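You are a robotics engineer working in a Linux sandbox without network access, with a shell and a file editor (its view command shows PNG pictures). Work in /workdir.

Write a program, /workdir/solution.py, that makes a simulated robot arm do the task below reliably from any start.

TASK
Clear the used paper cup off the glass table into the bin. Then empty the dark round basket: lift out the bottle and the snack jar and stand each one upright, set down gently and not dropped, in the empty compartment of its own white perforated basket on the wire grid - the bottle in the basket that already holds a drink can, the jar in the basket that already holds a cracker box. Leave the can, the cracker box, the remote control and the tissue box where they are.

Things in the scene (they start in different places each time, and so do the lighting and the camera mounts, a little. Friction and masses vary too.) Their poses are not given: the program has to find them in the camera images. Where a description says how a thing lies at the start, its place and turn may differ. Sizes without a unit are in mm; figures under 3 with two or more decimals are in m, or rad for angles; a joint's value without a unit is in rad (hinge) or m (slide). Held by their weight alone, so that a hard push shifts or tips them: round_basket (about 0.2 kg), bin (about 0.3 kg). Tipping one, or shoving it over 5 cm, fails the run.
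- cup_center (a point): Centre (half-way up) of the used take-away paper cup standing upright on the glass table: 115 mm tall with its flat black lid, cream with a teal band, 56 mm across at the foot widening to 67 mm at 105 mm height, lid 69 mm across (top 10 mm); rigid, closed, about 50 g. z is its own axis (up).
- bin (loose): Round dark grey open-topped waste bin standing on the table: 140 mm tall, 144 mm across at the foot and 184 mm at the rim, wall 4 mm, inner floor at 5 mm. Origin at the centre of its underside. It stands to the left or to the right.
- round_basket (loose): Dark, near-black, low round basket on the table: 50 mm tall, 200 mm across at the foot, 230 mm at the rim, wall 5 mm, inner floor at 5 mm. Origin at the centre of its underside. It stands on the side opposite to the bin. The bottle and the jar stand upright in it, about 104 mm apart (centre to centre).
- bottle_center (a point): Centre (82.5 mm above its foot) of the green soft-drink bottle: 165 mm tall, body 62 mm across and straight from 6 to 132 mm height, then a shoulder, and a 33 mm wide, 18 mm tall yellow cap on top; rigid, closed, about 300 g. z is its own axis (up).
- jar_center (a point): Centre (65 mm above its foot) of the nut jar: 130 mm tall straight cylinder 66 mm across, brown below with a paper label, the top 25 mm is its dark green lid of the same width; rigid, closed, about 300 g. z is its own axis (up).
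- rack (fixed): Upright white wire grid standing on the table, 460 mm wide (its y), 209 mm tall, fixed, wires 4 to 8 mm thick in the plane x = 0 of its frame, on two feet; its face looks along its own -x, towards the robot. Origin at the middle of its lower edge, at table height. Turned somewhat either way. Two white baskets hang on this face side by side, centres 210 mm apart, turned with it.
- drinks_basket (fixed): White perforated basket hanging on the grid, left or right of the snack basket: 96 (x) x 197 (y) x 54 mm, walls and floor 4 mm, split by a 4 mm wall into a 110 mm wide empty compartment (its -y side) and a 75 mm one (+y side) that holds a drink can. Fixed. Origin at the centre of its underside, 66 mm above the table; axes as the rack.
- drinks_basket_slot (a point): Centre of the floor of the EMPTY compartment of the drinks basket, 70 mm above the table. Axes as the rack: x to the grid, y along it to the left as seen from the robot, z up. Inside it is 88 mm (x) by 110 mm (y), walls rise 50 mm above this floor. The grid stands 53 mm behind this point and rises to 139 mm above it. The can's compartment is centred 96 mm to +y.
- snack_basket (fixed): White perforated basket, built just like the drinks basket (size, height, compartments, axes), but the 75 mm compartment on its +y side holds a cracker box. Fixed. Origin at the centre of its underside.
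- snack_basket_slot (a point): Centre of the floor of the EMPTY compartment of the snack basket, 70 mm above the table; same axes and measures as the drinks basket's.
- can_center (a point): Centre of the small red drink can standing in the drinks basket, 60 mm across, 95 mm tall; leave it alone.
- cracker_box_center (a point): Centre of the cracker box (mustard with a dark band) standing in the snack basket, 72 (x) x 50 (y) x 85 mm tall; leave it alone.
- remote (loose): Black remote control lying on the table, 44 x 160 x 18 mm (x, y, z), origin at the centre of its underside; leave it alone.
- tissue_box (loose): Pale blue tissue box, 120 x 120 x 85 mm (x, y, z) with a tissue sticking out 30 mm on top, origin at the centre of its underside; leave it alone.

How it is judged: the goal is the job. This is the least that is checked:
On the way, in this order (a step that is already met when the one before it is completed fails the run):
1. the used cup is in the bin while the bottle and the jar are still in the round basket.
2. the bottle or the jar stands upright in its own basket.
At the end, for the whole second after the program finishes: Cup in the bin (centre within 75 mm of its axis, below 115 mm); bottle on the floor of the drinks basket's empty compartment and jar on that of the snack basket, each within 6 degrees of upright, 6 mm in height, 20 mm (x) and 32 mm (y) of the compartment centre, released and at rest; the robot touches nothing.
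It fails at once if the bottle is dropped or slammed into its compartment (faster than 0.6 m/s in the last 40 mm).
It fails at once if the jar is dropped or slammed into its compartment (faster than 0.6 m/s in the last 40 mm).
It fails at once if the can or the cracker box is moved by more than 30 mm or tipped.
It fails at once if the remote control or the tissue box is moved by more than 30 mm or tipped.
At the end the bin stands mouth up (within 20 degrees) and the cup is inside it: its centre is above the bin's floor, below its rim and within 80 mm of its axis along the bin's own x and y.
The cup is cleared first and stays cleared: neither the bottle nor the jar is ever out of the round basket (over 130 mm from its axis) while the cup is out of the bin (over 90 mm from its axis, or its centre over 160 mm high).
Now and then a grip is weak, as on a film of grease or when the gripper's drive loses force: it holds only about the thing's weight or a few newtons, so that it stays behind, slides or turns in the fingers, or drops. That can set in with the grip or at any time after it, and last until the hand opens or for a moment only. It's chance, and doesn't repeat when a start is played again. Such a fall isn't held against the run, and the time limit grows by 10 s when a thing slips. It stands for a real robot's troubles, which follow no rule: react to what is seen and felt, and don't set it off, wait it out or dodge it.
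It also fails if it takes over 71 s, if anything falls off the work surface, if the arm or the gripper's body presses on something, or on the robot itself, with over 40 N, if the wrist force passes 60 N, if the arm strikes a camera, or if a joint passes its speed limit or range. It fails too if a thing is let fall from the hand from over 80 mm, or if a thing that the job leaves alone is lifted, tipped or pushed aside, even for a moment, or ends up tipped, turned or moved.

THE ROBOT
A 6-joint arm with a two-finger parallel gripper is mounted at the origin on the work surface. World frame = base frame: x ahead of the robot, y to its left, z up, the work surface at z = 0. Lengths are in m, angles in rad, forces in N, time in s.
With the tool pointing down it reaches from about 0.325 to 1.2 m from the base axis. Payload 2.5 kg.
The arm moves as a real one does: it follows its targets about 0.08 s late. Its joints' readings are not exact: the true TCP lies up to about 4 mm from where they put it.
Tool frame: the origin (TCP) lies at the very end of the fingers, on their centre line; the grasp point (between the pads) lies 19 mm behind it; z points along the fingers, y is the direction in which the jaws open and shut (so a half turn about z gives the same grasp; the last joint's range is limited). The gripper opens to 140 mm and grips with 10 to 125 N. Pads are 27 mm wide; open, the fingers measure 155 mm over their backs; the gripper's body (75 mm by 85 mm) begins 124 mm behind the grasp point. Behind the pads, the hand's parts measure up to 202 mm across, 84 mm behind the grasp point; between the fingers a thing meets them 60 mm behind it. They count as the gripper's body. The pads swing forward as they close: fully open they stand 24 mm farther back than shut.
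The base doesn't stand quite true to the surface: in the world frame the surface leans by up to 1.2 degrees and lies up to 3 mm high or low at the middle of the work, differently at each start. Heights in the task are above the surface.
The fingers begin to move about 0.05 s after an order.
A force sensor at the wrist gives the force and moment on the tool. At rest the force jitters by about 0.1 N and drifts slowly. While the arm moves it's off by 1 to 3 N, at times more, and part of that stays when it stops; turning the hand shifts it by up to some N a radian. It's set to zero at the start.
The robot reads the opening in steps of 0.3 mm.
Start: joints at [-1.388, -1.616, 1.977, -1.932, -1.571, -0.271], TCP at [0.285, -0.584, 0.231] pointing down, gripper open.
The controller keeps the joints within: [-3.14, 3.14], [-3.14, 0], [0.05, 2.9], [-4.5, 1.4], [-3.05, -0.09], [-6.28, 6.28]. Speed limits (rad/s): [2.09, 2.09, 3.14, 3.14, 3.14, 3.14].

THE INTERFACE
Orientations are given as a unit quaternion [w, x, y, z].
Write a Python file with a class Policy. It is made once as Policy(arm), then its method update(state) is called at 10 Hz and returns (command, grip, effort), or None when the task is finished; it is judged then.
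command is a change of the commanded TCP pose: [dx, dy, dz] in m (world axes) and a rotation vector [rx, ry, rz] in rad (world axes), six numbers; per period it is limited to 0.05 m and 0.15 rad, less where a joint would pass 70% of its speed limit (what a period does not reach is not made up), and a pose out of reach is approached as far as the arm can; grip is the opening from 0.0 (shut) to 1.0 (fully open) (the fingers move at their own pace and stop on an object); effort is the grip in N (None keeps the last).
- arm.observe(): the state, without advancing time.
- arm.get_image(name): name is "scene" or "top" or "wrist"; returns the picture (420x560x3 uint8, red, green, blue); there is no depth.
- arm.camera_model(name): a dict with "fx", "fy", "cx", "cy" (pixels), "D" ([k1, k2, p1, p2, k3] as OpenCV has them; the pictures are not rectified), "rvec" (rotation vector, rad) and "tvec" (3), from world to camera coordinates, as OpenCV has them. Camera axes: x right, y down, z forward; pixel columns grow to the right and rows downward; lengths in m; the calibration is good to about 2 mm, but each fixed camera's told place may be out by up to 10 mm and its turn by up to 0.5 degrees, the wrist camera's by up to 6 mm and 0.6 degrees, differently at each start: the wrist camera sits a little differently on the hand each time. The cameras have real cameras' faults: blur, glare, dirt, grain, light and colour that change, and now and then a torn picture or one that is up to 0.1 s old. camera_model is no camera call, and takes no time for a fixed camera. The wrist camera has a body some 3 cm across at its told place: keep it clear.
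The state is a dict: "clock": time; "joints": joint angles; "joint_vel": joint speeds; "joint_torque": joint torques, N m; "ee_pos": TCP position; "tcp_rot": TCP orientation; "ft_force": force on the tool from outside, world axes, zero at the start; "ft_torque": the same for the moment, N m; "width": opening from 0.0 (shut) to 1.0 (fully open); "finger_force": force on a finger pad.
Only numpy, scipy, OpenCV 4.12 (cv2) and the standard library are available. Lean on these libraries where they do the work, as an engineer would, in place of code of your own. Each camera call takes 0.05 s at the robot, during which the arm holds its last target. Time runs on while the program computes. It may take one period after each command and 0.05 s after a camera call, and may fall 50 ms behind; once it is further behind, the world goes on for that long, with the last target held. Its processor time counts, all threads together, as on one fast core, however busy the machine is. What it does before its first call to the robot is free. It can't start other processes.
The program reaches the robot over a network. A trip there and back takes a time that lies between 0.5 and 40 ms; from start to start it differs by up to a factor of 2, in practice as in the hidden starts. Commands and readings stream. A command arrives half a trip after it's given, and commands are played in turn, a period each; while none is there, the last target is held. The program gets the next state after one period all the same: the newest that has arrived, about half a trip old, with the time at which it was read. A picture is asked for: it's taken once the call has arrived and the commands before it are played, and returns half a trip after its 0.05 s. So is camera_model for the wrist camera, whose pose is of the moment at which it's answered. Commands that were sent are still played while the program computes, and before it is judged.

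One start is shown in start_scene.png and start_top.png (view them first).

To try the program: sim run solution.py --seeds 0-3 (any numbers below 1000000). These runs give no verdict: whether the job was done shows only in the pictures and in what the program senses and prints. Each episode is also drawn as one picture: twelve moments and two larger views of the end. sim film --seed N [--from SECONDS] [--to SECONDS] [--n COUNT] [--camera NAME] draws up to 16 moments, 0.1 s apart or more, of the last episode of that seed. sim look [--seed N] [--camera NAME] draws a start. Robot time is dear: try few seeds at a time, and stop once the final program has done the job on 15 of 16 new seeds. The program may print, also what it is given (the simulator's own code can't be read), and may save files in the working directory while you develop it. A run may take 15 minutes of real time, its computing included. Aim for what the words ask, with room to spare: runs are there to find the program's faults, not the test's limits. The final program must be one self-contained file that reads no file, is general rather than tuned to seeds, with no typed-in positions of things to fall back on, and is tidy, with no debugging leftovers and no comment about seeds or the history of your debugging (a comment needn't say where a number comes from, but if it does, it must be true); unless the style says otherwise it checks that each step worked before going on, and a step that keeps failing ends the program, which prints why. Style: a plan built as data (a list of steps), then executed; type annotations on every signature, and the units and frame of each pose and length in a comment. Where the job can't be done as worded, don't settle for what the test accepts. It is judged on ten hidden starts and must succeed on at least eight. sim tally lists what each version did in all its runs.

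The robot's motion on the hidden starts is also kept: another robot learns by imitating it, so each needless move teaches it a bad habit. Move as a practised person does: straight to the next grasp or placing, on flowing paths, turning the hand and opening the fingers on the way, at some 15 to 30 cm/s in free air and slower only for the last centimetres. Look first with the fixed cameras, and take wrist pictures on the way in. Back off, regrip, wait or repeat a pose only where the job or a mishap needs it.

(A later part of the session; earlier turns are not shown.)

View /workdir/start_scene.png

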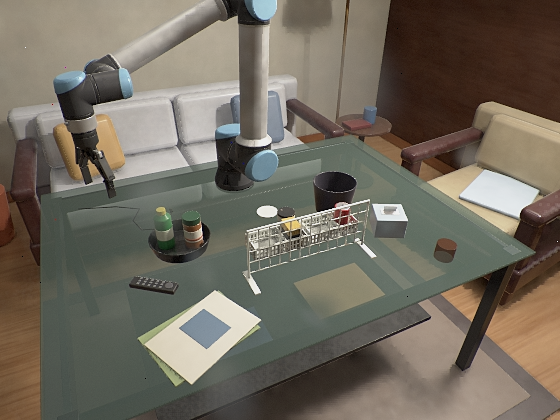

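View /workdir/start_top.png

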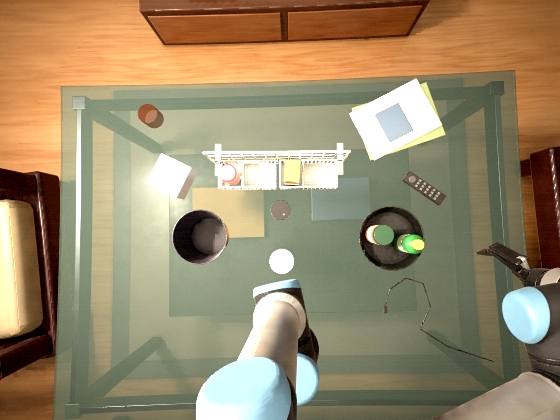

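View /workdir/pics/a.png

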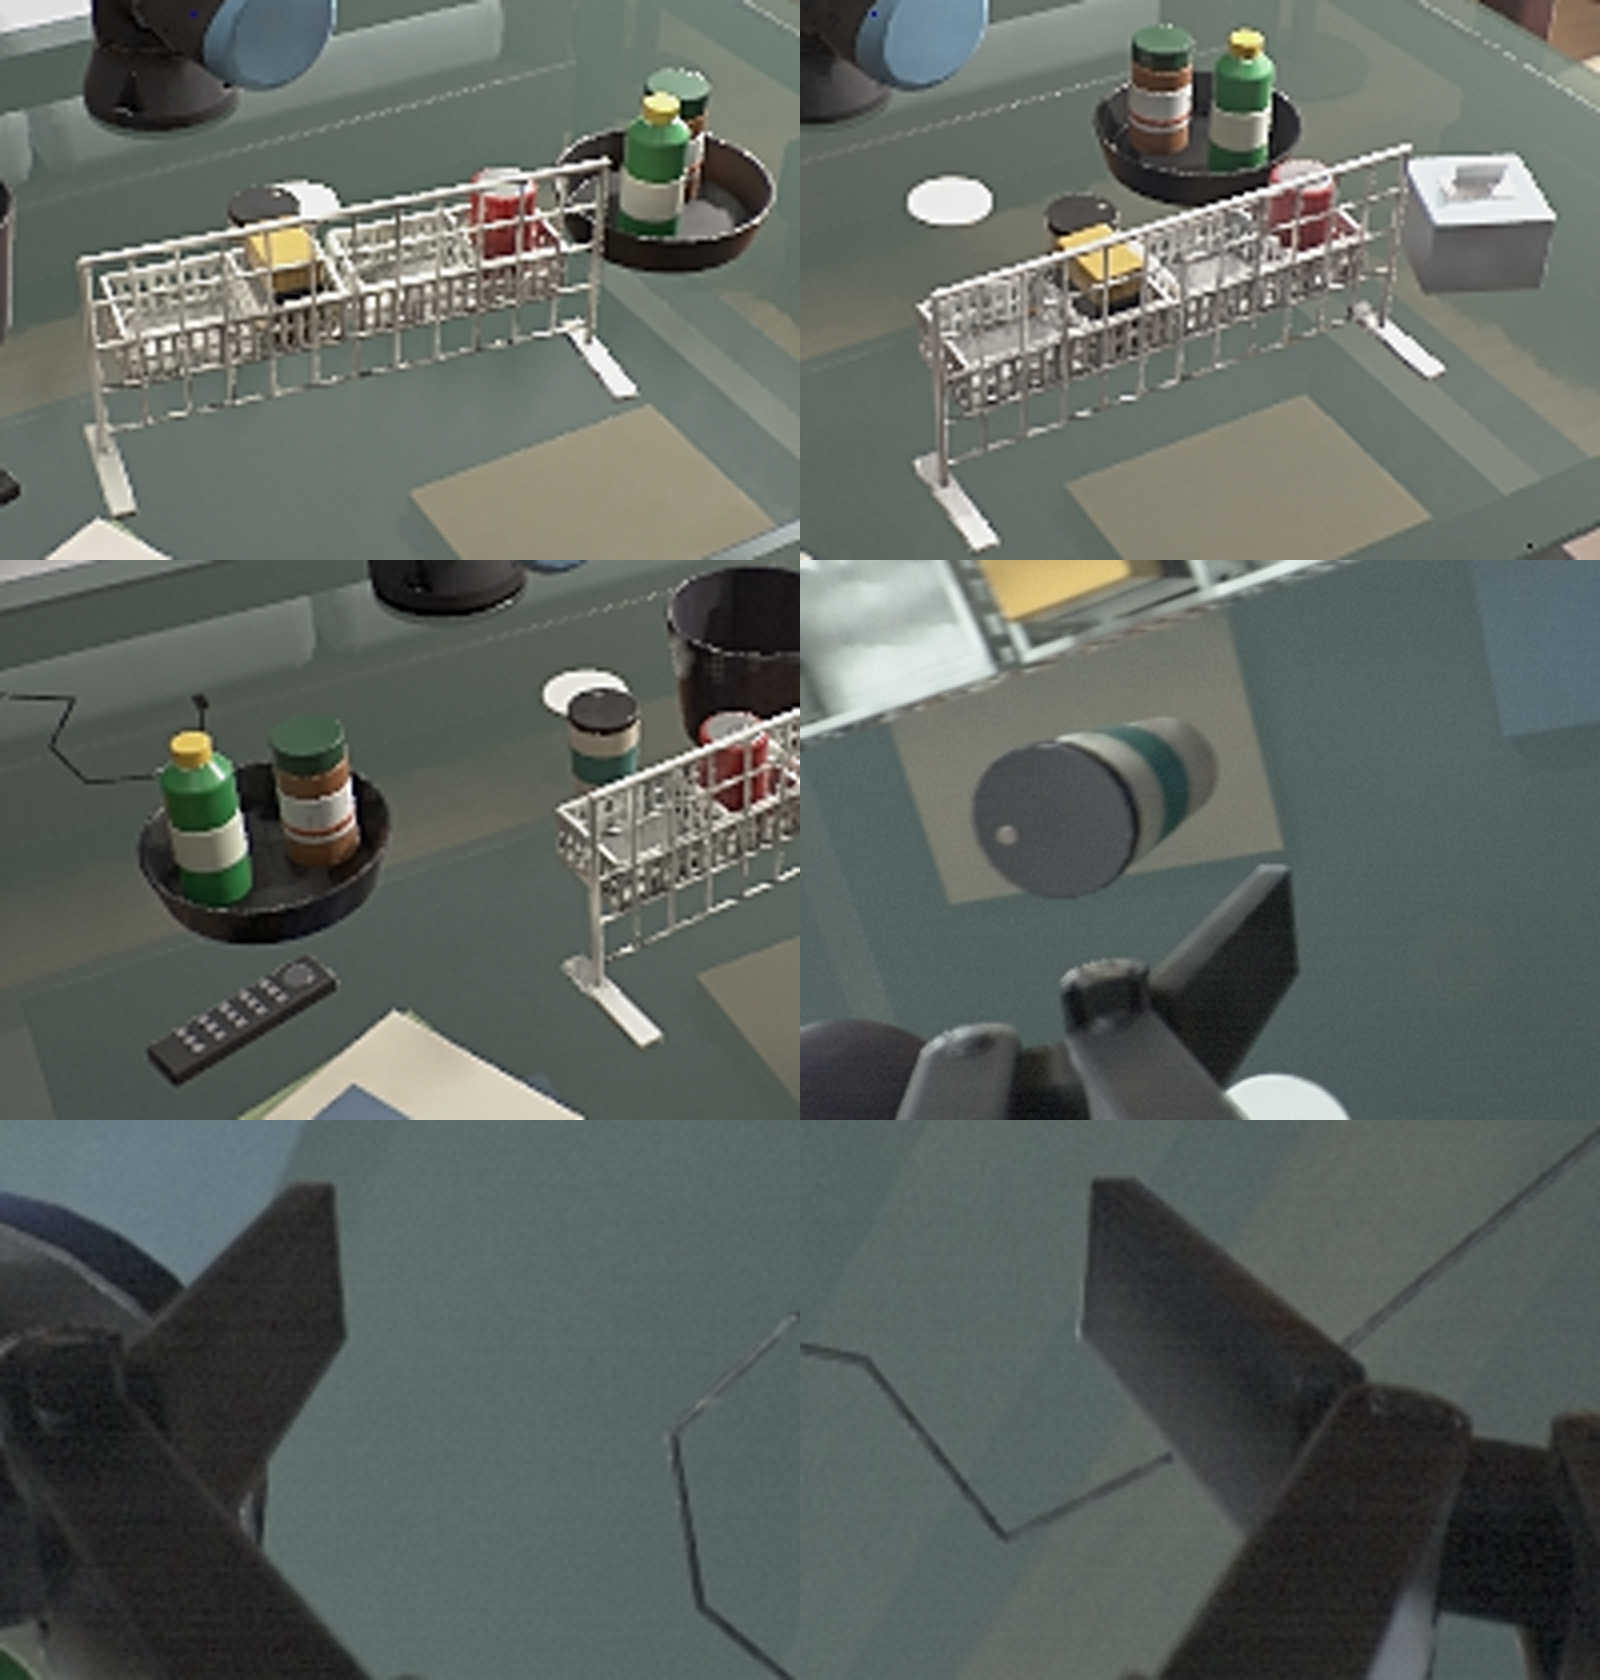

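```bash
cd /workdir; cat > dev/m5.py <<'E'
import pickle,glob,cv2,numpy as np
np.set_printoptions(precision=4,suppress=True)
log,pics=pickle.load(open('data/ex1.pkl','rb'))
W=[p for p in pics if p['n']=='wrist']
def K(m): return np.array([[m['fx'],0,m['cx']],[0,m['fy'],m['cy']],[0,0,1]])
def bp(m,u,v,z):
    R=cv2.Rodrigues(m['rvec'])[0];c=-R.T@m['tvec'];d=R.T@np.r_[cv2.undistortPoints(np.array([[[u,v]]],float),K(m),m['D']).ravel(),1]
    return c+d*(z-c[2])/d[2]
def pr(m,P): return cv2.projectPoints(np.array(P,float).reshape(-1,3),m['rvec'],m['tvec'],K(m),m['D'])[0].reshape(-1,2)
a=bp(W[4]['m'],520,150,.205);b=bp(W[6]['m'],143,228,.205);print(a,b,np.linalg.norm(a-b))
c=(a+b)/2;ey=(b-a)/np.linalg.norm(b-a);ex=np.cross(ey,[0,0,1]);c[2]=0
def ortho(p,pts,shape):
    uv=pr(p['m'],pts).astype(np.float32).reshape(*shape,2); return cv2.remap(p['im'],uv[...,0],uv[...,1],cv2.INTER_LINEAR)
out=[]
Y=np.arange(.27,-.27,-.0005)
for p,z in((W[4],0.005),(W[3],.12)):
    X=np.arange(.14,-.12,-.0005) if z<.1 else np.arange(.02,-.12,-.0005)
    P=c+X[:,None,None]*ex+Y[None,:,None]*ey+[0,0,z]; im=ortho(p,P,P.shape[:2])
    for x in np.arange(-.1,.14,.02): r=int((X[0]-x)/.0005); cv2.putText(im,'%d'%round(x*1000),(0,r),0,.4,(255,255,0)); cv2.line(im,(0,r),(50,r),(255,255,0))
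    for y in np.arange(-.25,.26,.05): r=int((Y[0]-y)/.0005); cv2.putText(im,'%d'%round(y*1000),(r,12),0,.4,(255,255,0)); cv2.line(im,(r,0),(r,30),(255,255,0))
    out.append(im)
Z=np.arange(.23,-.02,-.0005)
for p in (W[7],pics[1]):
    P=c+Z[:,None,None]*np.array([0,0,1])+Y[None,:,None]*ey; im=ortho(p,P,P.shape[:2])
    for x in np.arange(0,.22,.02): r=int((Z[0]-x)/.0005); cv2.putText(im,'%d'%round(x*1000),(0,r),0,.4,(255,255,0)); cv2.line(im,(0,r),(50,r),(255,255,0))
    out.append(im)
cv2.imwrite('pics/a.png',np.vstack(out)[...,::-1])
# pads
from scipy.spatial.transform import Rotation as Ro
s=W[0]['b'];Rt=Ro.from_quat(s['tcp_rot'],scalar_first=True).as_matrix()
for q in [(.0135,-.07,-.024),(-.0135,-.07,-.024),(.0135,-.0775,-.024),(.0135,.07,-.024),(-.0135,.07,-.024),(.0135,.0775,-.024)]: print(q,pr(W[0]['m'],s['ee_pos']+Rt@q))
E
python3 dev/m5.py
```

View /workdir/pics/a.png

```text
[ 0.7437 -0.1785  0.205 ] [0.6778 0.2835 0.205 ] 0.46672278732118855
(0.0135, -0.07, -0.024) [[190.4351 239.0717]]
(-0.0135, -0.07, -0.024) [[193.3547 279.6168]]
(0.0135, -0.0775, -0.024) [[178.3578 239.0434]]
(0.0135, 0.07, -0.024) [[417.93   239.0641]]
(-0.0135, 0.07, -0.024) [[413.9856 279.5737]]
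(0.0135, 0.0775, -0.024) [[429.9811 239.0403]]
```

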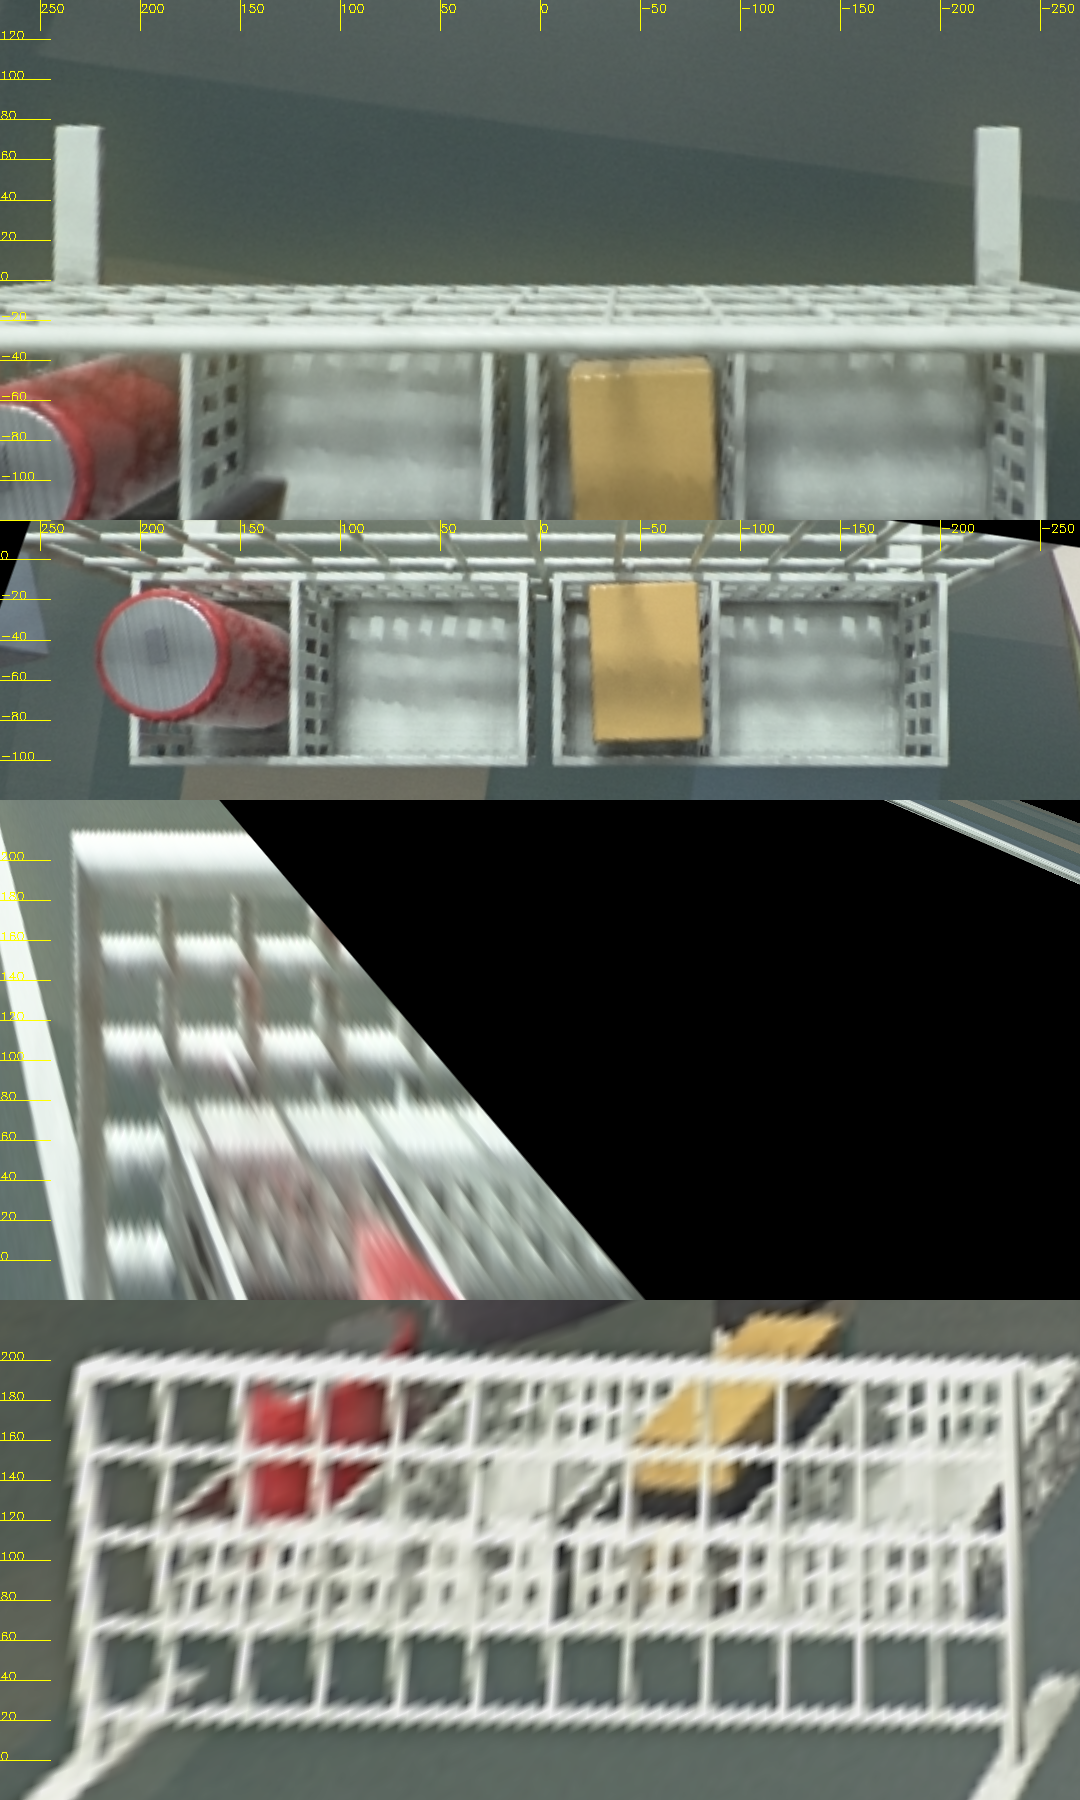

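```bash
cd /workdir; cat > dev/p1_head.py <<'E'
"""Clear the cup into the bin, then stand the bottle and the jar in their white baskets.

Things are found by drawing their known shapes and matching the drawings to the pictures. All
sightings go into one least-squares fit of the things' places, the table's lean and the cameras'
mounting errors. The job is the list PLAN, which Policy executes step by step.

Units are m, rad, s and N; pixels are those of the undistorted pictures. Frames:
  world  the robot's base frame
  table  the world frame, leaned and lifted so that the real surface is z = 0
  own    a thing's frame: origin at the centre of its underside, z along its axis
  tool   origin at the TCP, z along the fingers, y along the jaws' travel, x towards the camera
A "pose" is a 4x4 matrix. A "hand" is [x, y, z, yaw, pitch]: the TCP in the world frame, and the
turn about world z and then about the level jaw axis, from fingers down and tool x ahead.
"""
from __future__ import annotations

from collections import deque
from dataclasses import dataclass, field
from itertools import product
from typing import Any, Callable, Generator, Iterable, Sequence

import cv2
import numpy as np
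from scipy.optimize import least_squares
from scipy.spatial.transform import Rotation

cv2.setNumThreads(1)

Array = np.ndarray
Colour = tuple[int, int, int]  # red, green, blue
Command = tuple[Array, float, float]  # TCP change (m and rad, world), opening (0..1), effort (N)
Action = Generator[Command, None, Any]  # yields one command per period


E
cat > dev/p2_shapes.py <<'E'
# ---------------------------------------------------------------------------------------- geometry

def make_pose(position: Sequence[float], yaw: float = 0.0, pitch: float = 0.0) -> Array:
    """The pose at `position` (m), turned about z by `yaw` and then about its y by `pitch` (rad)."""
    pose = np.eye(4)
    pose[:3, :3] = Rotation.from_euler("ZY", [yaw, pitch]).as_matrix()
    pose[:3, 3] = position
    return pose


def tool_pose(hand: Array) -> Array:
    """The pose (tool to world) of a hand."""
    return make_pose(hand[:3], hand[3], hand[4]) @ np.diag([1.0, -1.0, -1.0, 1.0])


def transform(pose: Array, points: Sequence) -> Array:
    """`points` (m, last axis xyz) carried from the pose's own frame into its parent's."""
    return np.asarray(points) @ pose[:3, :3].T + pose[:3, 3]


def wrap(angle: Any, period: float = 2 * np.pi) -> Any:
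    """`angle` (rad) brought within half a `period` (rad) of zero."""
    return (angle + period / 2) % period - period / 2


# ------------------------------------------------------------------------------------------ shapes

@dataclass(frozen=True)
class Solid:
    """A convex part of one colour."""
    corners: Array  # m
    colour: Colour


def moved(solids: Iterable[Solid], pose: Array) -> list[Solid]:
    """`solids` carried from the pose's own frame into its parent's."""
    return [Solid(transform(pose, solid.corners), solid.colour) for solid in solids]


def block(xs: Sequence[float], ys: Sequence[float], zs: Sequence[float], colour: Colour) -> Solid:
    """The box that spans the three ranges (m)."""
    return Solid(np.array(list(product(xs, ys, zs))), colour)


def lathe(radius: float, *bands: tuple[float, float, Colour]) -> list[Solid]:
    """A round body on z = 0: its foot's radius, then each band's top height and radius (m)."""
    angles = np.linspace(0, 2 * np.pi, 24, endpoint=False)
    circle = np.c_[np.cos(angles), np.sin(angles), 0 * angles]
    rings = [circle * radius] + [circle * r + [0, 0, z] for z, r, _ in bands]
    return [Solid(np.vstack(rings[i:i + 2]), band[2]) for i, band in enumerate(bands)]


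@dataclass(frozen=True, eq=False)
class Shape:
    """What a thing looks like, in its own frame."""
    name: str
    solids: list[Solid]
    radius: float  # m, at the widest
    height: float  # m
    grip_height: float = 0.0  # m above its foot: where the grasp point goes when it stands


GLASS, WHITE, MESH = (85, 108, 98), (235, 235, 230), (165, 168, 160)
CREAM, GREEN, BROWN, LABEL = (205, 190, 165), (35, 130, 55), (150, 90, 50), (205, 205, 195)
RED, MUSTARD, FINGER = (175, 45, 50), (215, 168, 80), (45, 45, 45)

CUP = Shape("cup", lathe(
    0.028, (0.040, 0.0301, CREAM), (0.078, 0.0321, (40, 115, 110)), (0.105, 0.0335, CREAM),
    (0.1051, 0.0345, (40, 38, 42)), (0.115, 0.0345, (68, 65, 72))), 0.0345, 0.115, 0.098)
BOTTLE = Shape("bottle", lathe(
    0.031, (0.040, 0.031, GREEN), (0.088, 0.031, LABEL), (0.132, 0.031, GREEN),
    (0.147, 0.0165, GREEN), (0.165, 0.0165, (230, 205, 55))), 0.031, 0.165, 0.117)
JAR = Shape("jar", lathe(
    0.033, (0.028, 0.033, BROWN), (0.080, 0.033, LABEL), (0.105, 0.033, BROWN),
    (0.130, 0.033, (55, 108, 68))), 0.033, 0.130, 0.090)
BIN = Shape("bin", lathe(0.072, (0.140, 0.092, (42, 39, 46))), 0.092, 0.140)
BASKET = Shape("round basket", lathe(0.100, (0.050, 0.115, (35, 33, 36))), 0.115, 0.050)
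CAN = Shape("can", lathe(0.030, (0.094, 0.030, RED), (0.095, 0.026, RED),
                         (0.096, 0.026, (190, 190, 195))), 0.030, 0.095)
CRACKERS = Shape("cracker box", [
    block((-0.036, 0.036), (-0.025, 0.025), (0.0, 0.065), (70, 60, 50)),
    block((-0.036, 0.036), (-0.025, 0.025), (0.065, 0.085), MUSTARD)], 0.040, 0.085)

FLOOR = 0.005  # m: inner floor of the bin and of the round basket above the table
PAIR_GAP = 0.104  # m between the axes of the bottle and the jar in the round basket
# The rack, in m in its own frame.
GRID_Y, GRID_TOP = 0.230, 0.209
HANGER_Y = 0.105  # a white basket's centre lies this far to either side
SLOT = np.array([-0.053, -0.0395, 0.070])  # the empty compartment's floor, from that centre
STOCK = SLOT + [0.0, 0.096, 0.0]  # the foot of the can or the cracker box, likewise
WALL_TOP = 0.120


def rack_solids() -> list[Solid]:
    """The grid, its feet and the two white baskets (m, rack frame)."""
    def span(centre: float, size: float) -> tuple[float, float]:
        return centre - size / 2, centre + size / 2

    solids = []
    for y in np.linspace(-GRID_Y, GRID_Y, 13)[1:-1]:
        solids.append(block(span(0, 0.003), span(y, 0.003), (0.030, 0.205), LABEL))
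    for side in (-1, 1):
        half = (0, side * GRID_Y)
        solids += [block(span(0, 0.003), half, span(z, 0.003), WHITE)
                   for z in (0.030, 0.074, 0.118, 0.161)]
        solids += [block(span(0, 0.007), half, span(0.205, 0.007), WHITE),
                   block(span(0, 0.007), span(side * GRID_Y, 0.007), (0, GRID_TOP), WHITE),
                   block((-0.040, 0.080), span(side * GRID_Y, 0.022), (0, 0.006), WHITE)]
        walls = side * HANGER_Y + np.array([-0.0965, 0.0175, 0.0965])
        plans = [((-0.101, -0.005), span(y, 0.004)) for y in walls]
        for ys in (walls[:2], walls[1:]):
            plans += [(span(x, 0.004), ys) for x in (-0.099, -0.007)]
            solids.append(block((-0.101, -0.005), ys, (0.066, SLOT[2]), LABEL))
        for xs, ys in plans:
            solids += [block(xs, ys, (0.066, 0.114), MESH), block(xs, ys, (0.114, WALL_TOP), WHITE)]
    return solids


RACK = Shape("rack", rack_solids(), GRID_Y, GRID_TOP)

FULL_OPENING = 0.140  # m
GRASP_DEPTH = 0.019  # m from the TCP back to the grasp point


def pad_setback(opening: float) -> float:
    """How far (m) the fingertips stand behind the TCP at an opening (m)."""
    return 0.024 * (opening / FULL_OPENING) ** 2


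def hand_solids(opening: float) -> list[Solid]:
    """Two pads, two linkages and the palm (m, tool frame) at an opening (m)."""
    inner, tip = opening / 2, -pad_setback(opening)
    outer = max(inner + 0.034, 0.064 + 0.26 * opening)
    pads = [block((-0.0135, 0.0135), (s * inner, s * (inner + 0.007)), (tip - 0.065, tip), FINGER)
            for s in (-1, 1)]
    outline = [(inner - 0.002, tip - 0.058), (outer, tip - 0.066), (0.065, -0.150), (0.010, -0.143)]
    links = [Solid(np.array([(x, s * y, z) for x in (-0.019, 0.019) for y, z in outline]), FINGER)
             for s in (-1, 1)]
    return pads + links + [block((-0.038, 0.038), (-0.045, 0.045), (-0.160, -0.140), FINGER)]


E
cat > dev/p3_vision.py <<'E'
# ---------------------------------------------------------------------------------------- pictures

CAMERAS = ("top", "scene", "wrist")
OPPONENT = np.array([[0.33, 0.33, 0.33], [1.4, -1.4, 0.0], [0.5, 0.5, -1.0]], np.float32)


def edge_field(image: Array, grain: float | None = None) -> Array:
    """Each pixel's edge direction as a doubled angle, whatever the edge's contrast or sign."""
    smooth = cv2.GaussianBlur(image, (0, 0), 0.7)
    gx, gy = cv2.Sobel(smooth, -1, 1, 0, scale=0.125), cv2.Sobel(smooth, -1, 0, 1, scale=0.125)
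    total = np.ones((1, 3), np.float32)
    xx, yy, xy = (cv2.transform(term, total) for term in (gx * gx, gy * gy, gx * gy))
    strength = np.sqrt(xx + yy) + 1e-3
    grain = grain or 0.5 + float(np.median(strength[::4, ::4]))
    scale = strength * (cv2.GaussianBlur(strength, (0, 0), 2.0) + grain)
    return np.dstack([(xx - yy) / scale, 2 * xy / scale])


@dataclass(eq=False)
class View:
    """An undistorted picture and what the robot told about its camera."""
    camera: str
    matrix: Array  # 3x3 pinhole matrix, pixels
    told: Array  # pose, world to camera
    edges: Array
    colours: Array
    tool: Array  # pose, tool to world
    opening: float  # m
    sweep: Array  # the world's twist as the camera sees it: m/s and rad/s, camera frame


def make_view(camera: str, frames: Sequence[Array], model: dict[str, Any], tool: Array,
              opening: float, twist: Array) -> View:
    """The mean of `frames` as a view; `twist` is the TCP's (m/s and rad/s, world)."""
    matrix = np.array([[model["fx"], 0, model["cx"]], [0, model["fy"], model["cy"]], [0, 0, 1]])
    image = np.mean(frames, axis=0, dtype=np.float32)
    told = np.eye(4)
    told[:3, :3], told[:3, 3] = cv2.Rodrigues(np.asarray(model["rvec"], float))[0], model["tvec"]
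    sweep = np.zeros(6)
    if camera == "wrist":  # it is close enough to things for half the resolution
        image = cv2.resize(image, None, fx=0.5, fy=0.5, interpolation=cv2.INTER_AREA)
        matrix = np.array([[0.5, 0, -0.25], [0, 0.5, -0.25], [0, 0, 1]]) @ matrix
        speed = twist[:3] + np.cross(twist[3:], np.linalg.inv(told)[:3, 3] - tool[:3, 3])
        sweep = -np.r_[told[:3, :3] @ speed, told[:3, :3] @ twist[3:]]
    image = cv2.undistort(image, matrix, np.asarray(model["D"], float))
    dither = np.random.default_rng(0).standard_normal(image.shape, np.float32)  # no flat patches
    colours = cv2.transform(cv2.GaussianBlur(image, (0, 0), 0.7), OPPONENT) + 2 * dither
    return View(camera, matrix, told, edge_field(image), colours, tool, opening, sweep)


def project(view: View, points: Array) -> Array:
    """The pixels of `points` (m, camera frame)."""
    return (points @ view.matrix[:2].T) / np.maximum(points[..., 2:], 0.02)


def distance(solid: Solid) -> float:
    """From the origin of the solid's frame to its middle (m)."""
    middle = solid.corners.sum(axis=0) / len(solid.corners)
    return float(middle @ middle) ** 0.5


@dataclass
class Template:
    """A drawing of something where it is expected in a view."""
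    origin: Array  # pixel of its top left corner
    edges: Array
    colours: Array
    weight: Array  # 1 on and just around what is in sight
    in_sight: float  # share of the edges that nothing hides


def draw(view: View, target: Sequence[Solid], covers: Sequence[Solid] = (),
         backdrop: Sequence[Solid] = (), focus: Solid | None = None) -> Template | None:
    """Draw `target` (m, camera frame), or its part in `focus`; None if it is out of sight."""
    fine, rim = 3, 5
    size = np.array(view.edges.shape[1::-1])
    pixels = project(view, np.vstack([s.corners for s in ([focus] if focus else target)]))
    low, high = np.floor(pixels.min(axis=0)) - rim, np.ceil(pixels.max(axis=0)) + rim
    origin, end = np.maximum(low, 2).astype(int), np.minimum(high, size - 2).astype(int)
    width, height = end - origin
    if min(width, height) < 3 * rim:
        return None

    def paint(canvas: Array, solids: Iterable[Solid], value: float | None = None) -> Array:
        for solid in solids:
            outline = ((project(view, solid.corners) - origin + 0.5) * fine - 0.5) * 16
            hull = cv2.convexHull(np.rint(outline).astype(np.int32))
            cv2.fillConvexPoly(canvas, hull, value or solid.colour, shift=4)
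        return canvas

    def shrink(canvas: Array) -> Array:
        return cv2.resize(canvas, (width, height), interpolation=cv2.INTER_AREA).astype(np.float32)

    def mask(solids: Iterable[Solid], grow: int) -> Array:
        canvas = paint(np.zeros((height * fine, width * fine), np.uint8), solids, 255)
        brush = cv2.getStructuringElement(cv2.MORPH_ELLIPSE, (2 * grow + 1, 2 * grow + 1))
        return cv2.dilate(shrink(canvas), brush) / 255

    canvas = cv2.rectangle(np.empty((height * fine, width * fine, 3), np.uint8), (0, 0),
                           (width * fine, height * fine), GLASS, cv2.FILLED)
    image = shrink(paint(canvas, [*backdrop, *sorted(target, key=distance, reverse=True)]))
    whole = mask(target, 3) * (mask([focus], 3) if focus else 1)
    weight = whole * (1 - mask(covers, 2)) if covers else whole
    edges = edge_field(image, 3.0)
    energy = np.sum(edges ** 2, axis=2)
    in_sight = (energy * weight).sum() / ((energy * whole).sum() + 1e-6)
    in_sight *= width * height / np.prod(high - low)
    if in_sight < 0.1:
        return None
    colours = cv2.transform(cv2.GaussianBlur(image, (0, 0), 0.7), OPPONENT)
    return Template(origin, edges * weight[..., None], colours, weight, float(in_sight))


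def correlate(view: View, template: Template, reach: int) -> tuple[Array, Array]:
    """Edge and colour agreement (1 is perfect) for each shift of up to `reach` pixels."""
    height, width = template.weight.shape
    size, centre = (width + 2 * reach, height + 2 * reach), template.origin - reach

    def cut(image: Array) -> Array:
        return cv2.warpAffine(image, np.c_[np.eye(2), -centre], size, flags=cv2.INTER_NEAREST,
                              borderMode=cv2.BORDER_REFLECT)

    edge = cv2.matchTemplate(cut(view.edges), template.edges, cv2.TM_CCORR)
    colour = cv2.matchTemplate(cut(view.colours), template.colours, cv2.TM_CCOEFF_NORMED,
                               mask=(template.weight > 0.5).astype(np.uint8))
    return edge / np.sum(template.edges ** 2), np.clip(np.nan_to_num(colour), -1, 1)


@dataclass
class Match:
    """Where a template fits best."""
    shift: Array  # pixels from where it was drawn
    score: float  # 1 is perfect
    in_sight: float
    firmness: Array  # 2x2: how well its edges fix each direction, about 1 for a circle


def match(view: View, template: Template | None, reach: int) -> Match | None:
    """The best fit of `template` within `reach` pixels; None if there is no peak in there."""
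    if template is None:
        return None
    edge, colour = correlate(view, template, reach)
    scores = 0.65 * edge + 0.35 * colour
    _, score, _, (u, v) = cv2.minMaxLoc(scores)
    if not (0 < u < 2 * reach and 0 < v < 2 * reach):
        return None
    between = [(a - c) / (2 * (a - 2 * b + c) - 1e-9)
               for a, b, c in (scores[v, u - 1:u + 2], scores[v - 1:v + 2, u])]
    a, b = template.edges.sum(axis=(0, 1)) / np.linalg.norm(template.edges, axis=2).sum()
    values, axes = np.linalg.eigh([[1 + a, b], [b, 1 - a]])
    firmness = axes * np.clip(values, 0, 1) @ axes.T
    return Match(np.array([u, v]) + between - reach, score, template.in_sight, firmness)


E
cat > dev/p4_world.py <<'E'
# ------------------------------------------------------------------------------------------- world

class StepFailed(Exception):
    """A step did not have its effect; the message says why."""


@dataclass(eq=False)
class Thing:
    """A thing at rest. One that has been moved is a new Thing."""
    shape: Shape
    place: Array  # x, y (m) and yaw (rad) of its own frame, table frame
    level: float = 0.0  # m: height of its own origin, table frame
    pitch: float = 0.0  # rad from upright, towards its yaw

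    def pose(self) -> Array:
        """Own to table frame."""
        return make_pose([*self.place[:2], self.level], self.place[2], self.pitch)

    def centre(self) -> Array:
        """Half-way along its axis (m, table frame)."""
        return transform(self.pose(), [0, 0, self.shape.height / 2])


@dataclass
class Sighting:
    """A point of a thing, or of the hand (thing is None), and its pixel in a view."""
    view: View
    thing: Thing | None
    point: Array  # m from the thing's own origin, in its axes before the yaw; else tool frame
    pixel: Array
    weight: Array  # 2x2, per pixel


GOOD_MATCH = 0.33  # least score that counts as seeing a thing
MOUNT_SIGMA = np.repeat([[0.005, 0.004], [0.005, 0.004], [0.003, 0.005]], 3, axis=1)  # m, rad
TABLE_SIGMA = np.array([0.010, 0.010, 0.003])  # lean about x and y (rad), lift (m)
TABLE_MIDDLE = np.array([0.55, 0.0, 0.0])  # m, world: the point about which the lean is counted
LAG, LAG_SIGMA = 0.05, 0.02  # s by which a wrist picture is older than its camera's pose
WORK_X, WORK_Y = (0.26, 0.94), (-0.60, 0.60)  # m, table frame: where things are looked for


def nudge(twist: Array) -> Array:
    """The pose of a small shift (m) and turn (rad), six numbers."""
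    pose = np.eye(4)
    pose[:3, :3], pose[:3, 3] = cv2.Rodrigues(twist[3:])[0], twist[:3]
    return pose


class World:
    """The best estimate of where everything is, and the sightings that it rests on."""

    def __init__(self) -> None:
        self.things: dict[Shape, Thing] = {}  # what stands or lies about now
        self.sightings: list[Sighting] = []
        self.mounts = np.zeros((3, 6))  # each camera's error: m and rad, camera frame
        self.lean = np.zeros(3)  # as TABLE_SIGMA
        self.lags: dict[View, float] = {}  # s, beyond LAG
        self.drinks_side = 1  # sign of the drinks basket's y in the rack frame

    def table(self) -> Array:
        """Pose, table to world."""
        pose = nudge(np.array([0, 0, self.lean[2], *self.lean[:2], 0]))
        pose[2, 3] -= pose[2, :3] @ TABLE_MIDDLE
        return pose

    def from_table(self, view: View) -> Array:
        """Pose, table to the view's camera."""
        error = self.mounts[CAMERAS.index(view.camera)]
        age = LAG + self.lags.get(view, 0.0)
        return nudge(error - age * view.sweep) @ view.told @ self.table()

    def from_tool(self, view: View) -> Array:
        """Pose, tool to the view's camera."""
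        return nudge(self.mounts[CAMERAS.index(view.camera)]) @ view.told @ view.tool

    def in_rack(self, point: Array, side: int) -> Array:
        """A `point` (m from the white basket's centre on that side) in the table frame."""
        return transform(self.things[RACK].pose(), point + [0, side * HANGER_Y, 0])

    def stock(self) -> list[Thing]:
        """The can and the cracker box."""
        yaw = self.things[RACK].place[2]
        return [Thing(shape, np.r_[self.in_rack(STOCK, side)[:2], yaw], STOCK[2])
                for shape, side in ((CAN, self.drinks_side), (CRACKERS, -self.drinks_side))]

    def everything(self) -> list[Thing]:
        """All known things that are not in the hand."""
        return [*self.things.values(), *(self.stock() if RACK in self.things else [])]

    def adjust(self) -> None:
        """Fit places, mounts, lean and picture ages to all sightings."""
        things = list(dict.fromkeys(s.thing for s in self.sightings if s.thing))
        views = list(dict.fromkeys(s.view for s in self.sightings))
        which_view = np.array([views.index(s.view) for s in self.sightings])
        which_thing = np.array([things.index(s.thing) if s.thing else 0 for s in self.sightings])
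        which_camera = np.array([CAMERAS.index(s.view.camera) for s in self.sightings])
        on_hand = np.array([[s.thing is None] for s in self.sightings])
        points, pixels, weights, told, tools, sweeps, matrices = (np.array(c) for c in zip(*[
            (s.point, s.pixel, s.weight, s.view.told, s.view.tool, s.view.sweep, s.view.matrix)
            for s in self.sightings]))
        levels = np.array([thing.level for thing in things])[which_thing]
        in_hand = np.einsum("nij,nj->ni", tools[:, :3, :3], points) + tools[:, :3, 3]
        start = np.r_[self.mounts.ravel(), self.lean, [self.lags.get(v, 0.0) for v in views],
                      np.ravel([thing.place for thing in things])]
        sigma = np.r_[MOUNT_SIGMA.ravel(), TABLE_SIGMA, [LAG_SIGMA] * len(views),
                      [0.2] * 3 * len(things)]
        cuts = np.cumsum([18, 3, len(views)])
        prior = np.r_[np.zeros(cuts[-1]), start[cuts[-1]:]]

        def residuals(x: Array) -> Array:  # one row of residuals for each row of x
            mounts, lean, lags, places = np.split(x, cuts, axis=1)
            px, py, yaw = np.moveaxis(places.reshape(len(x), -1, 3)[:, which_thing], 2, 0)
            p = np.stack([px + np.cos(yaw) * points[:, 0] - np.sin(yaw) * points[:, 1],
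                          py + np.sin(yaw) * points[:, 0] + np.cos(yaw) * points[:, 1],
                          0 * px + levels + points[:, 2]], axis=2)
            p = p + np.cross(lean[:, None] * [1, 1, 0], p - TABLE_MIDDLE) + lean[:, None] * [0, 0, 1]
            p = np.einsum("nij,knj->kni", told[:, :3, :3], np.where(on_hand, in_hand, p))
            p = p + told[:, :3, 3]
            error = (mounts.reshape(-1, 3, 6)[:, which_camera]
                     - (LAG + lags[:, which_view, None]) * sweeps * ~on_hand)
            p = np.einsum("nij,knj->kni", matrices, p + error[..., :3] + np.cross(error[..., 3:], p))
            misses = np.einsum("nij,knj->kni", weights, p[..., :2] / p[..., 2:] - pixels)
            return np.c_[misses.reshape(len(x), -1), (x - prior) / sigma]

        def jacobian(x: Array) -> Array:
            rows = residuals(np.vstack([x, x + 1e-6 * np.eye(len(x))]))
            return (rows[1:] - rows[0]).T / 1e-6

        fit = least_squares(lambda x: residuals(x[None])[0], start, jacobian, x_scale=sigma,
                            loss="soft_l1", f_scale=1.5, max_nfev=12, ftol=1e-4)
        mounts, self.lean, lags, places = np.split(fit.x, cuts)
        self.mounts, self.lags = mounts.reshape(3, 6), dict(zip(views, lags))
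        for thing, place in zip(things, places.reshape(-1, 3)):
            thing.place = place

    def template(self, view: View, thing: Thing, carried: Sequence[Solid] = (),
                 focus: Solid | None = None) -> Template | None:
        """`thing` among the other things and the hand, with `carried` (tool frame) in it."""
        camera = self.from_table(view)
        pose = camera @ thing.pose()
        middle = transform(camera, thing.centre())
        covers = moved([*hand_solids(view.opening), *carried], self.from_tool(view))
        backdrop = []
        for other in self.everything():
            if other.shape is thing.shape:
                continue
            solids = moved(other.shape.solids, camera @ other.pose())
            around = np.hypot(*(other.place - thing.centre())[:2]) < other.shape.radius
            if other.shape in (BIN, BASKET) and around:
                backdrop += solids
            elif thing.shape in (RACK, BASKET) and other.shape is not BIN:
                covers += solids
            else:
                covers += [s for s in solids if distance(s) < np.linalg.norm(middle)]
        return draw(view, moved(thing.shape.solids, pose), covers, backdrop,
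                    moved([focus], pose)[0] if focus else None)

    def pixel_reach(self, view: View, point: Array, reach: float) -> int:
        """A length `reach` (m) at `point` (m, table frame), in pixels."""
        return int(reach * view.matrix[0, 0] / max(transform(self.from_table(view), point)[2], 0.1)) + 2

    def record(self, view: View, thing: Thing, point: Array, found: Match) -> None:
        """Keep the sighting of a `point` (m, the thing's own frame)."""
        pixel = project(view, transform(self.from_table(view) @ thing.pose(), point)) + found.shift
        sigma = 0.6 / np.sqrt(found.in_sight)  # pixels
        point = transform(make_pose([0, 0, 0], 0, thing.pitch), point)
        self.sightings.append(Sighting(view, thing, point, pixel, found.firmness / sigma))

    def sight(self, view: View, thing: Thing, reach: float, carried: Sequence[Solid] = ()) -> bool:
        """Look for `thing` within `reach` (m) of its place; keep and tell whether it is seen."""
        parts = [(np.array([0, 0, 0.8 * thing.shape.height]), None)]
        if thing.shape is RACK:  # its two halves, which fix its yaw and its distance
            parts = [(np.array([-0.03, s * 0.13, WALL_TOP]),
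                      block((-0.11, 0.02), (0, s * 0.25), (0, GRID_TOP), WHITE)) for s in (-1, 1)]
        seen = False
        for point, focus in parts:
            found = match(view, self.template(view, thing, carried, focus),
                          self.pixel_reach(view, transform(thing.pose(), point), reach))
            DBG(view, thing.shape.name, found)
            if found and found.score > GOOD_MATCH and found.in_sight > 0.2:
                self.record(view, thing, point, found)
                seen = True
        return seen

    def sight_pads(self, view: View) -> None:
        """Sight the open fingertips, which show how the wrist camera sits on the hand."""
        camera, hand = self.from_tool(view), hand_solids(view.opening)
        for pad, link in zip(hand[:2], hand[2:4]):
            found = match(view, draw(view, moved([pad], camera), moved([link], camera)), 10)
            DBG(view, 'pad', found)
            if found and found.score > GOOD_MATCH:
                point = pad.corners.mean(axis=0) + [0, 0, 0.02]
                pixel = project(view, transform(camera, point)) + found.shift
                self.sightings.append(Sighting(view, None, point, pixel, found.firmness / 0.5))

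    def evidence(self, views: Sequence[View], thing: Thing, reach: float) -> float:
        """How well the views, within `reach` (m), bear out that `thing` is there."""
        matches = [match(view, self.template(view, thing),
                         self.pixel_reach(view, thing.centre(), reach)) for view in views]
        return sum(m.score * m.in_sight ** 0.5 for m in matches if m)

    def candidates(self, views: Sequence[View], model: Thing, xs: Sequence[float],
                   ys: Sequence[float], count: int) -> list[tuple[float, Thing]]:
        """The best scores and places for a thing like `model` in an area (m, table frame)."""
        step, cells = 0.004, 44  # m; a drawing serves for a tile of that many cells each way
        gx, gy = np.meshgrid(np.arange(*xs, step), np.arange(*ys, step), indexing="ij")
        lever = model.centre() - [*model.place[:2], 0]
        grid = np.dstack([gx, gy, 0 * gx + lever[2]])  # of the thing's centre
        total = np.zeros(gx.shape, np.float32)

        def at(centre: Array) -> Thing:
            return Thing(model.shape, np.r_[(centre - lever)[:2], model.place[2]], model.level,
                         model.pitch)

        for view in views:
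            camera, scores = self.from_table(view), np.zeros_like(total)
            for i, j in product(range(0, gx.shape[0], cells), range(0, gx.shape[1], cells)):
                tile = grid[i:i + cells, j:j + cells]
                centre = tile.mean(axis=(0, 1))
                template = draw(view, moved(model.shape.solids, camera @ at(centre).pose()))
                if template is None:
                    continue
                shifts = project(view, transform(camera, tile)) - project(view, transform(camera, centre))
                reach = int(np.abs(shifts).max()) + 2
                edge, colour = correlate(view, template, reach)
                scores[i:i + cells, j:j + cells] = template.in_sight * cv2.remap(
                    0.65 * edge + 0.35 * colour, (shifts + reach).astype(np.float32), None,
                    cv2.INTER_LINEAR)
            total += cv2.dilate(scores, np.ones((5, 5))) + 0.1 * scores  # the cameras disagree a bit
        best = []
        for _ in range(count):
            _, score, _, (j, i) = cv2.minMaxLoc(total)
            best.append((score, at(grid[i, j])))
            cv2.circle(total, (j, i), 10, -1.0, cv2.FILLED)
        return best

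    def rack_candidates(self, views: Sequence[View]) -> list[Thing]:
        """For each view, the place at which the grid's frame best lies on thin white lines."""
        step, pad = 0.005, 60  # m, cells
        gx, gy = np.meshgrid(np.arange(WORK_X[0] - pad * step, WORK_X[1] + pad * step, step),
                             np.arange(WORK_Y[0] - pad * step, WORK_Y[1] + pad * step, step),
                             indexing="ij")
        along = np.linspace(-0.22, 0.22, 16)
        marks = [(0, y, 0.205, 1.0) for y in along] + [(0.02, y, 0.225, -0.5) for y in along]
        for side in (-1, 1):  # x, y, z (m, rack frame) and weight: white counts for or against
            marks += [(x, side * GRID_Y, 0.005, 1.5) for x in (0.03, 0.05, 0.07)]
            marks += [(0.06, side * (GRID_Y + d), 0.005, -1.5) for d in (-0.035, 0.035)]
            marks += [(0, side * GRID_Y, z, 1.0) for z in (0.05, 0.12, 0.17)]
            marks += [(-0.099, side * y, WALL_TOP, 1.0) for y in (0.03, 0.08, 0.13, 0.18)]
        found = []
        for view in views:
            light = view.colours[..., 0]
            white = cv2.morphologyEx(light, cv2.MORPH_TOPHAT, np.ones((13, 13)))
            white = cv2.GaussianBlur(np.minimum(white, 60), (0, 0), 1.0)
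            layers = {z: cv2.remap(white, project(view, transform(self.from_table(view), np.dstack(
                [gx, gy, 0 * gx + z]))).astype(np.float32), None, cv2.INTER_LINEAR)
                for z in {mark[2] for mark in marks}}
            peaks = []
            for yaw in np.radians(np.arange(-36, 37, 1.5)):
                cells = transform(make_pose([0, 0, 0], yaw), np.array(marks)[:, :3])[:, :2] / step
                scores = sum(weight * layers[z][pad + i:i - pad, pad + j:j - pad]
                             for (i, j), (_, _, z, weight) in zip(np.rint(cells).astype(int), marks))
                _, score, _, (j, i) = cv2.minMaxLoc(scores)
                peaks.append((score, gx[pad + i, 0], gy[0, pad + j], yaw))
            found.append(Thing(RACK, np.array(max(peaks)[1:])))
        return found

    def choose(self, views: Sequence[View], options: Iterable[Thing]) -> None:
        """Take the best-supported of `options`, all of one shape, as that thing."""
        scored = [(self.evidence(views, thing, 0.012), thing) for thing in options]
        score, thing = max(scored, key=lambda pair: pair[0])
        DBG(None, thing.shape.name, sorted([round(s, 2) for s, _ in scored])[::-1])
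        if score < GOOD_MATCH:
            raise StepFailed(f"the {thing.shape.name} is not to be seen")
        self.things[thing.shape] = thing

    def tell_baskets_apart(self, views: Sequence[View]) -> None:
        """Decide which white basket holds the red can, and which the mustard box."""
        tops = np.array(list(product((-0.015, 0, 0.015), (-0.015, 0, 0.015), (0.075, 0.085))))
        vote = 0.0
        for view, side in product(views, (-1, 1)):
            pixels = project(view, transform(self.from_table(view), self.in_rack(STOCK + tops, side)))
            _, red, yellow = cv2.remap(view.colours, pixels[None].astype(np.float32), None,
                                       cv2.INTER_LINEAR)[0].mean(axis=0)
            vote += side * (red - 1.5 * yellow)
        DBG(None, 'vote', vote)
        self.drinks_side = 1 if vote > 0 else -1

    def survey(self, views: Sequence[View]) -> None:
        """Find everything in the fixed cameras' views."""
        def upright(shape: Shape, level: float = 0.0) -> Thing:
            return Thing(shape, np.zeros(3), level)

        def apart(thing: Thing, other: Shape) -> float:  # m between their axes
            return float(np.hypot(*(thing.place - self.things[other].place)[:2]))

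        def search(model: Thing, xs: Sequence[float], ys: Sequence[float], count: int,
                   allowed: Callable[[Thing], bool]) -> None:
            options = [t for _, t in self.candidates(views, model, xs, ys, count) if allowed(t)]
            if not options:
                raise StepFailed(f"the {model.shape.name} is not to be seen")
            self.choose(views, options[:4])

        def fix(*shapes: Shape) -> None:
            for view, shape in product(views, shapes):
                self.sight(view, self.things[shape], 0.022)
            if self.sightings:
                self.adjust()

        self.things.clear()
        self.sightings.clear()
        self.choose(views, self.rack_candidates(views))
        fix(RACK)
        self.tell_baskets_apart(views)
        search(upright(BOTTLE, FLOOR), WORK_X, WORK_Y, 3, lambda t: True)
        x, y, _ = self.things[BOTTLE].place
        near = (x - 0.13, x + 0.13), (y - 0.13, y + 0.13)
        search(upright(BASKET), *near, 3, lambda t: apart(t, BOTTLE) < 0.09)
        search(upright(JAR, FLOOR), *near, 8,
               lambda t: abs(apart(t, BOTTLE) - PAIR_GAP) < 0.03 and apart(t, BASKET) < 0.09)
        search(upright(BIN), WORK_X, WORK_Y, 6, lambda t: apart(t, BASKET) > 0.2)
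        fix(BOTTLE, JAR, BASKET, BIN)
        rack = np.linalg.inv(self.things[RACK].pose())
        search(upright(CUP), WORK_X, WORK_Y, 14, lambda t: apart(t, BASKET) > 0.13
               and apart(t, BIN) > 0.11 and transform(rack, t.centre())[0] < -0.115)
        fix(CUP)


E
cat > dev/viz.py <<'E'
import sys,pickle,glob,time,cv2,numpy as np,builtins,types,os
np.set_printoptions(precision=3,suppress=True,linewidth=200)
LOG=[]
def dbg(v,n,f):
    if hasattr(f,'score'): LOG.append(f"{v.camera[0]}:{n[:4]} {f.score:.2f}/{f.in_sight:.1f}({f.shift[0]:.1f},{f.shift[1]:.1f})")
    else: LOG.append(f"{v.camera[0] if v else ''}:{n[:4]} {np.round(f,2) if f is not None else None}")
builtins.DBG=dbg
def load():
    src=''.join(open(f).read() for f in sorted(glob.glob('/workdir/dev/p[0-9]_*.py')))
    m=types.ModuleType('S');sys.modules['S']=m;exec(compile(src,'S','exec'),m.__dict__);return m
S=load()
def toolof(s):
    T=np.eye(4);T[:3,:3]=S.Rotation.from_quat(s['tcp_rot'],scalar_first=True).as_matrix();T[:3,3]=s['ee_pos'];return T
def rgb(v): return np.clip(cv2.transform(v.colours,np.linalg.inv(S.OPPONENT)),0,255).astype(np.uint8)
def overlay(w,v,k=2,things=None,tool=(),im=None):
    im=cv2.resize(rgb(v) if im is None else im,(v.edges.shape[1]*k,v.edges.shape[0]*k),interpolation=cv2.INTER_CUBIC)
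    def dr(sol,c):
        for s in sol:
            h=cv2.convexHull(np.rint(((S.project(v,s.corners)+.5)*k-.5)*16).astype(np.int32));cv2.polylines(im,[h],True,c,1,cv2.LINE_AA,4)
    for t in things or w.everything():
        sol=t.shape.solids
        if t.shape is S.RACK: sol=[s for s in sol if s.colour==S.WHITE and np.sort(np.ptp(s.corners,axis=0))[1]>.0035]
        dr(S.moved(sol,w.from_table(v)@t.pose()),(255,0,255) if t.shape is not S.JAR else (0,255,255))
    dr(S.moved(list(tool),w.from_tool(v)),(255,128,0))
    return im
def sheet(ims,n,fn):
    ims=list(ims)+[ims[0]*0]*(-len(ims)%n)
    cv2.imwrite(fn,np.vstack([np.hstack(ims[i:i+n]) for i in range(0,len(ims),n)])[...,::-1])
E
cat > dev/t_survey.py <<'E'
from viz import *
A=[];B=[]
for f in sorted(glob.glob(sys.argv[1])):
    d=pickle.load(open(f,'rb'));T=toolof(d['state']);LOG.clear();t0=time.process_time()
    V=[S.make_view(n,d[n],d[n+'_model'],T,.14,np.zeros(6)) for n in S.CAMERAS]
    w=S.World()
    try: w.survey(V[:2])
    except S.StepFailed as e: print('FAIL',e)
    w.sight_pads(V[2]);w.adjust()
    print(f,'%.2fs'%(time.process_time()-t0),' '.join(LOG))
    print('   ',{k.name:t.place for k,t in w.things.items()},w.lean,w.mounts[2]*1000)
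    A.append(overlay(w,V[0])[230:590,300:880]);B.append(overlay(w,V[1])[280:620,220:800])
for k in range(0,len(A),12): sheet(A[k:k+12],3,f'pics/a{k//12}.png');sheet(B[k:k+12],3,f'pics/b{k//12}.png')
E
export OMP_NUM_THREADS=1 OPENBLAS_NUM_THREADS=1; python3 dev/t_survey.py 'data/s??.pkl'
```

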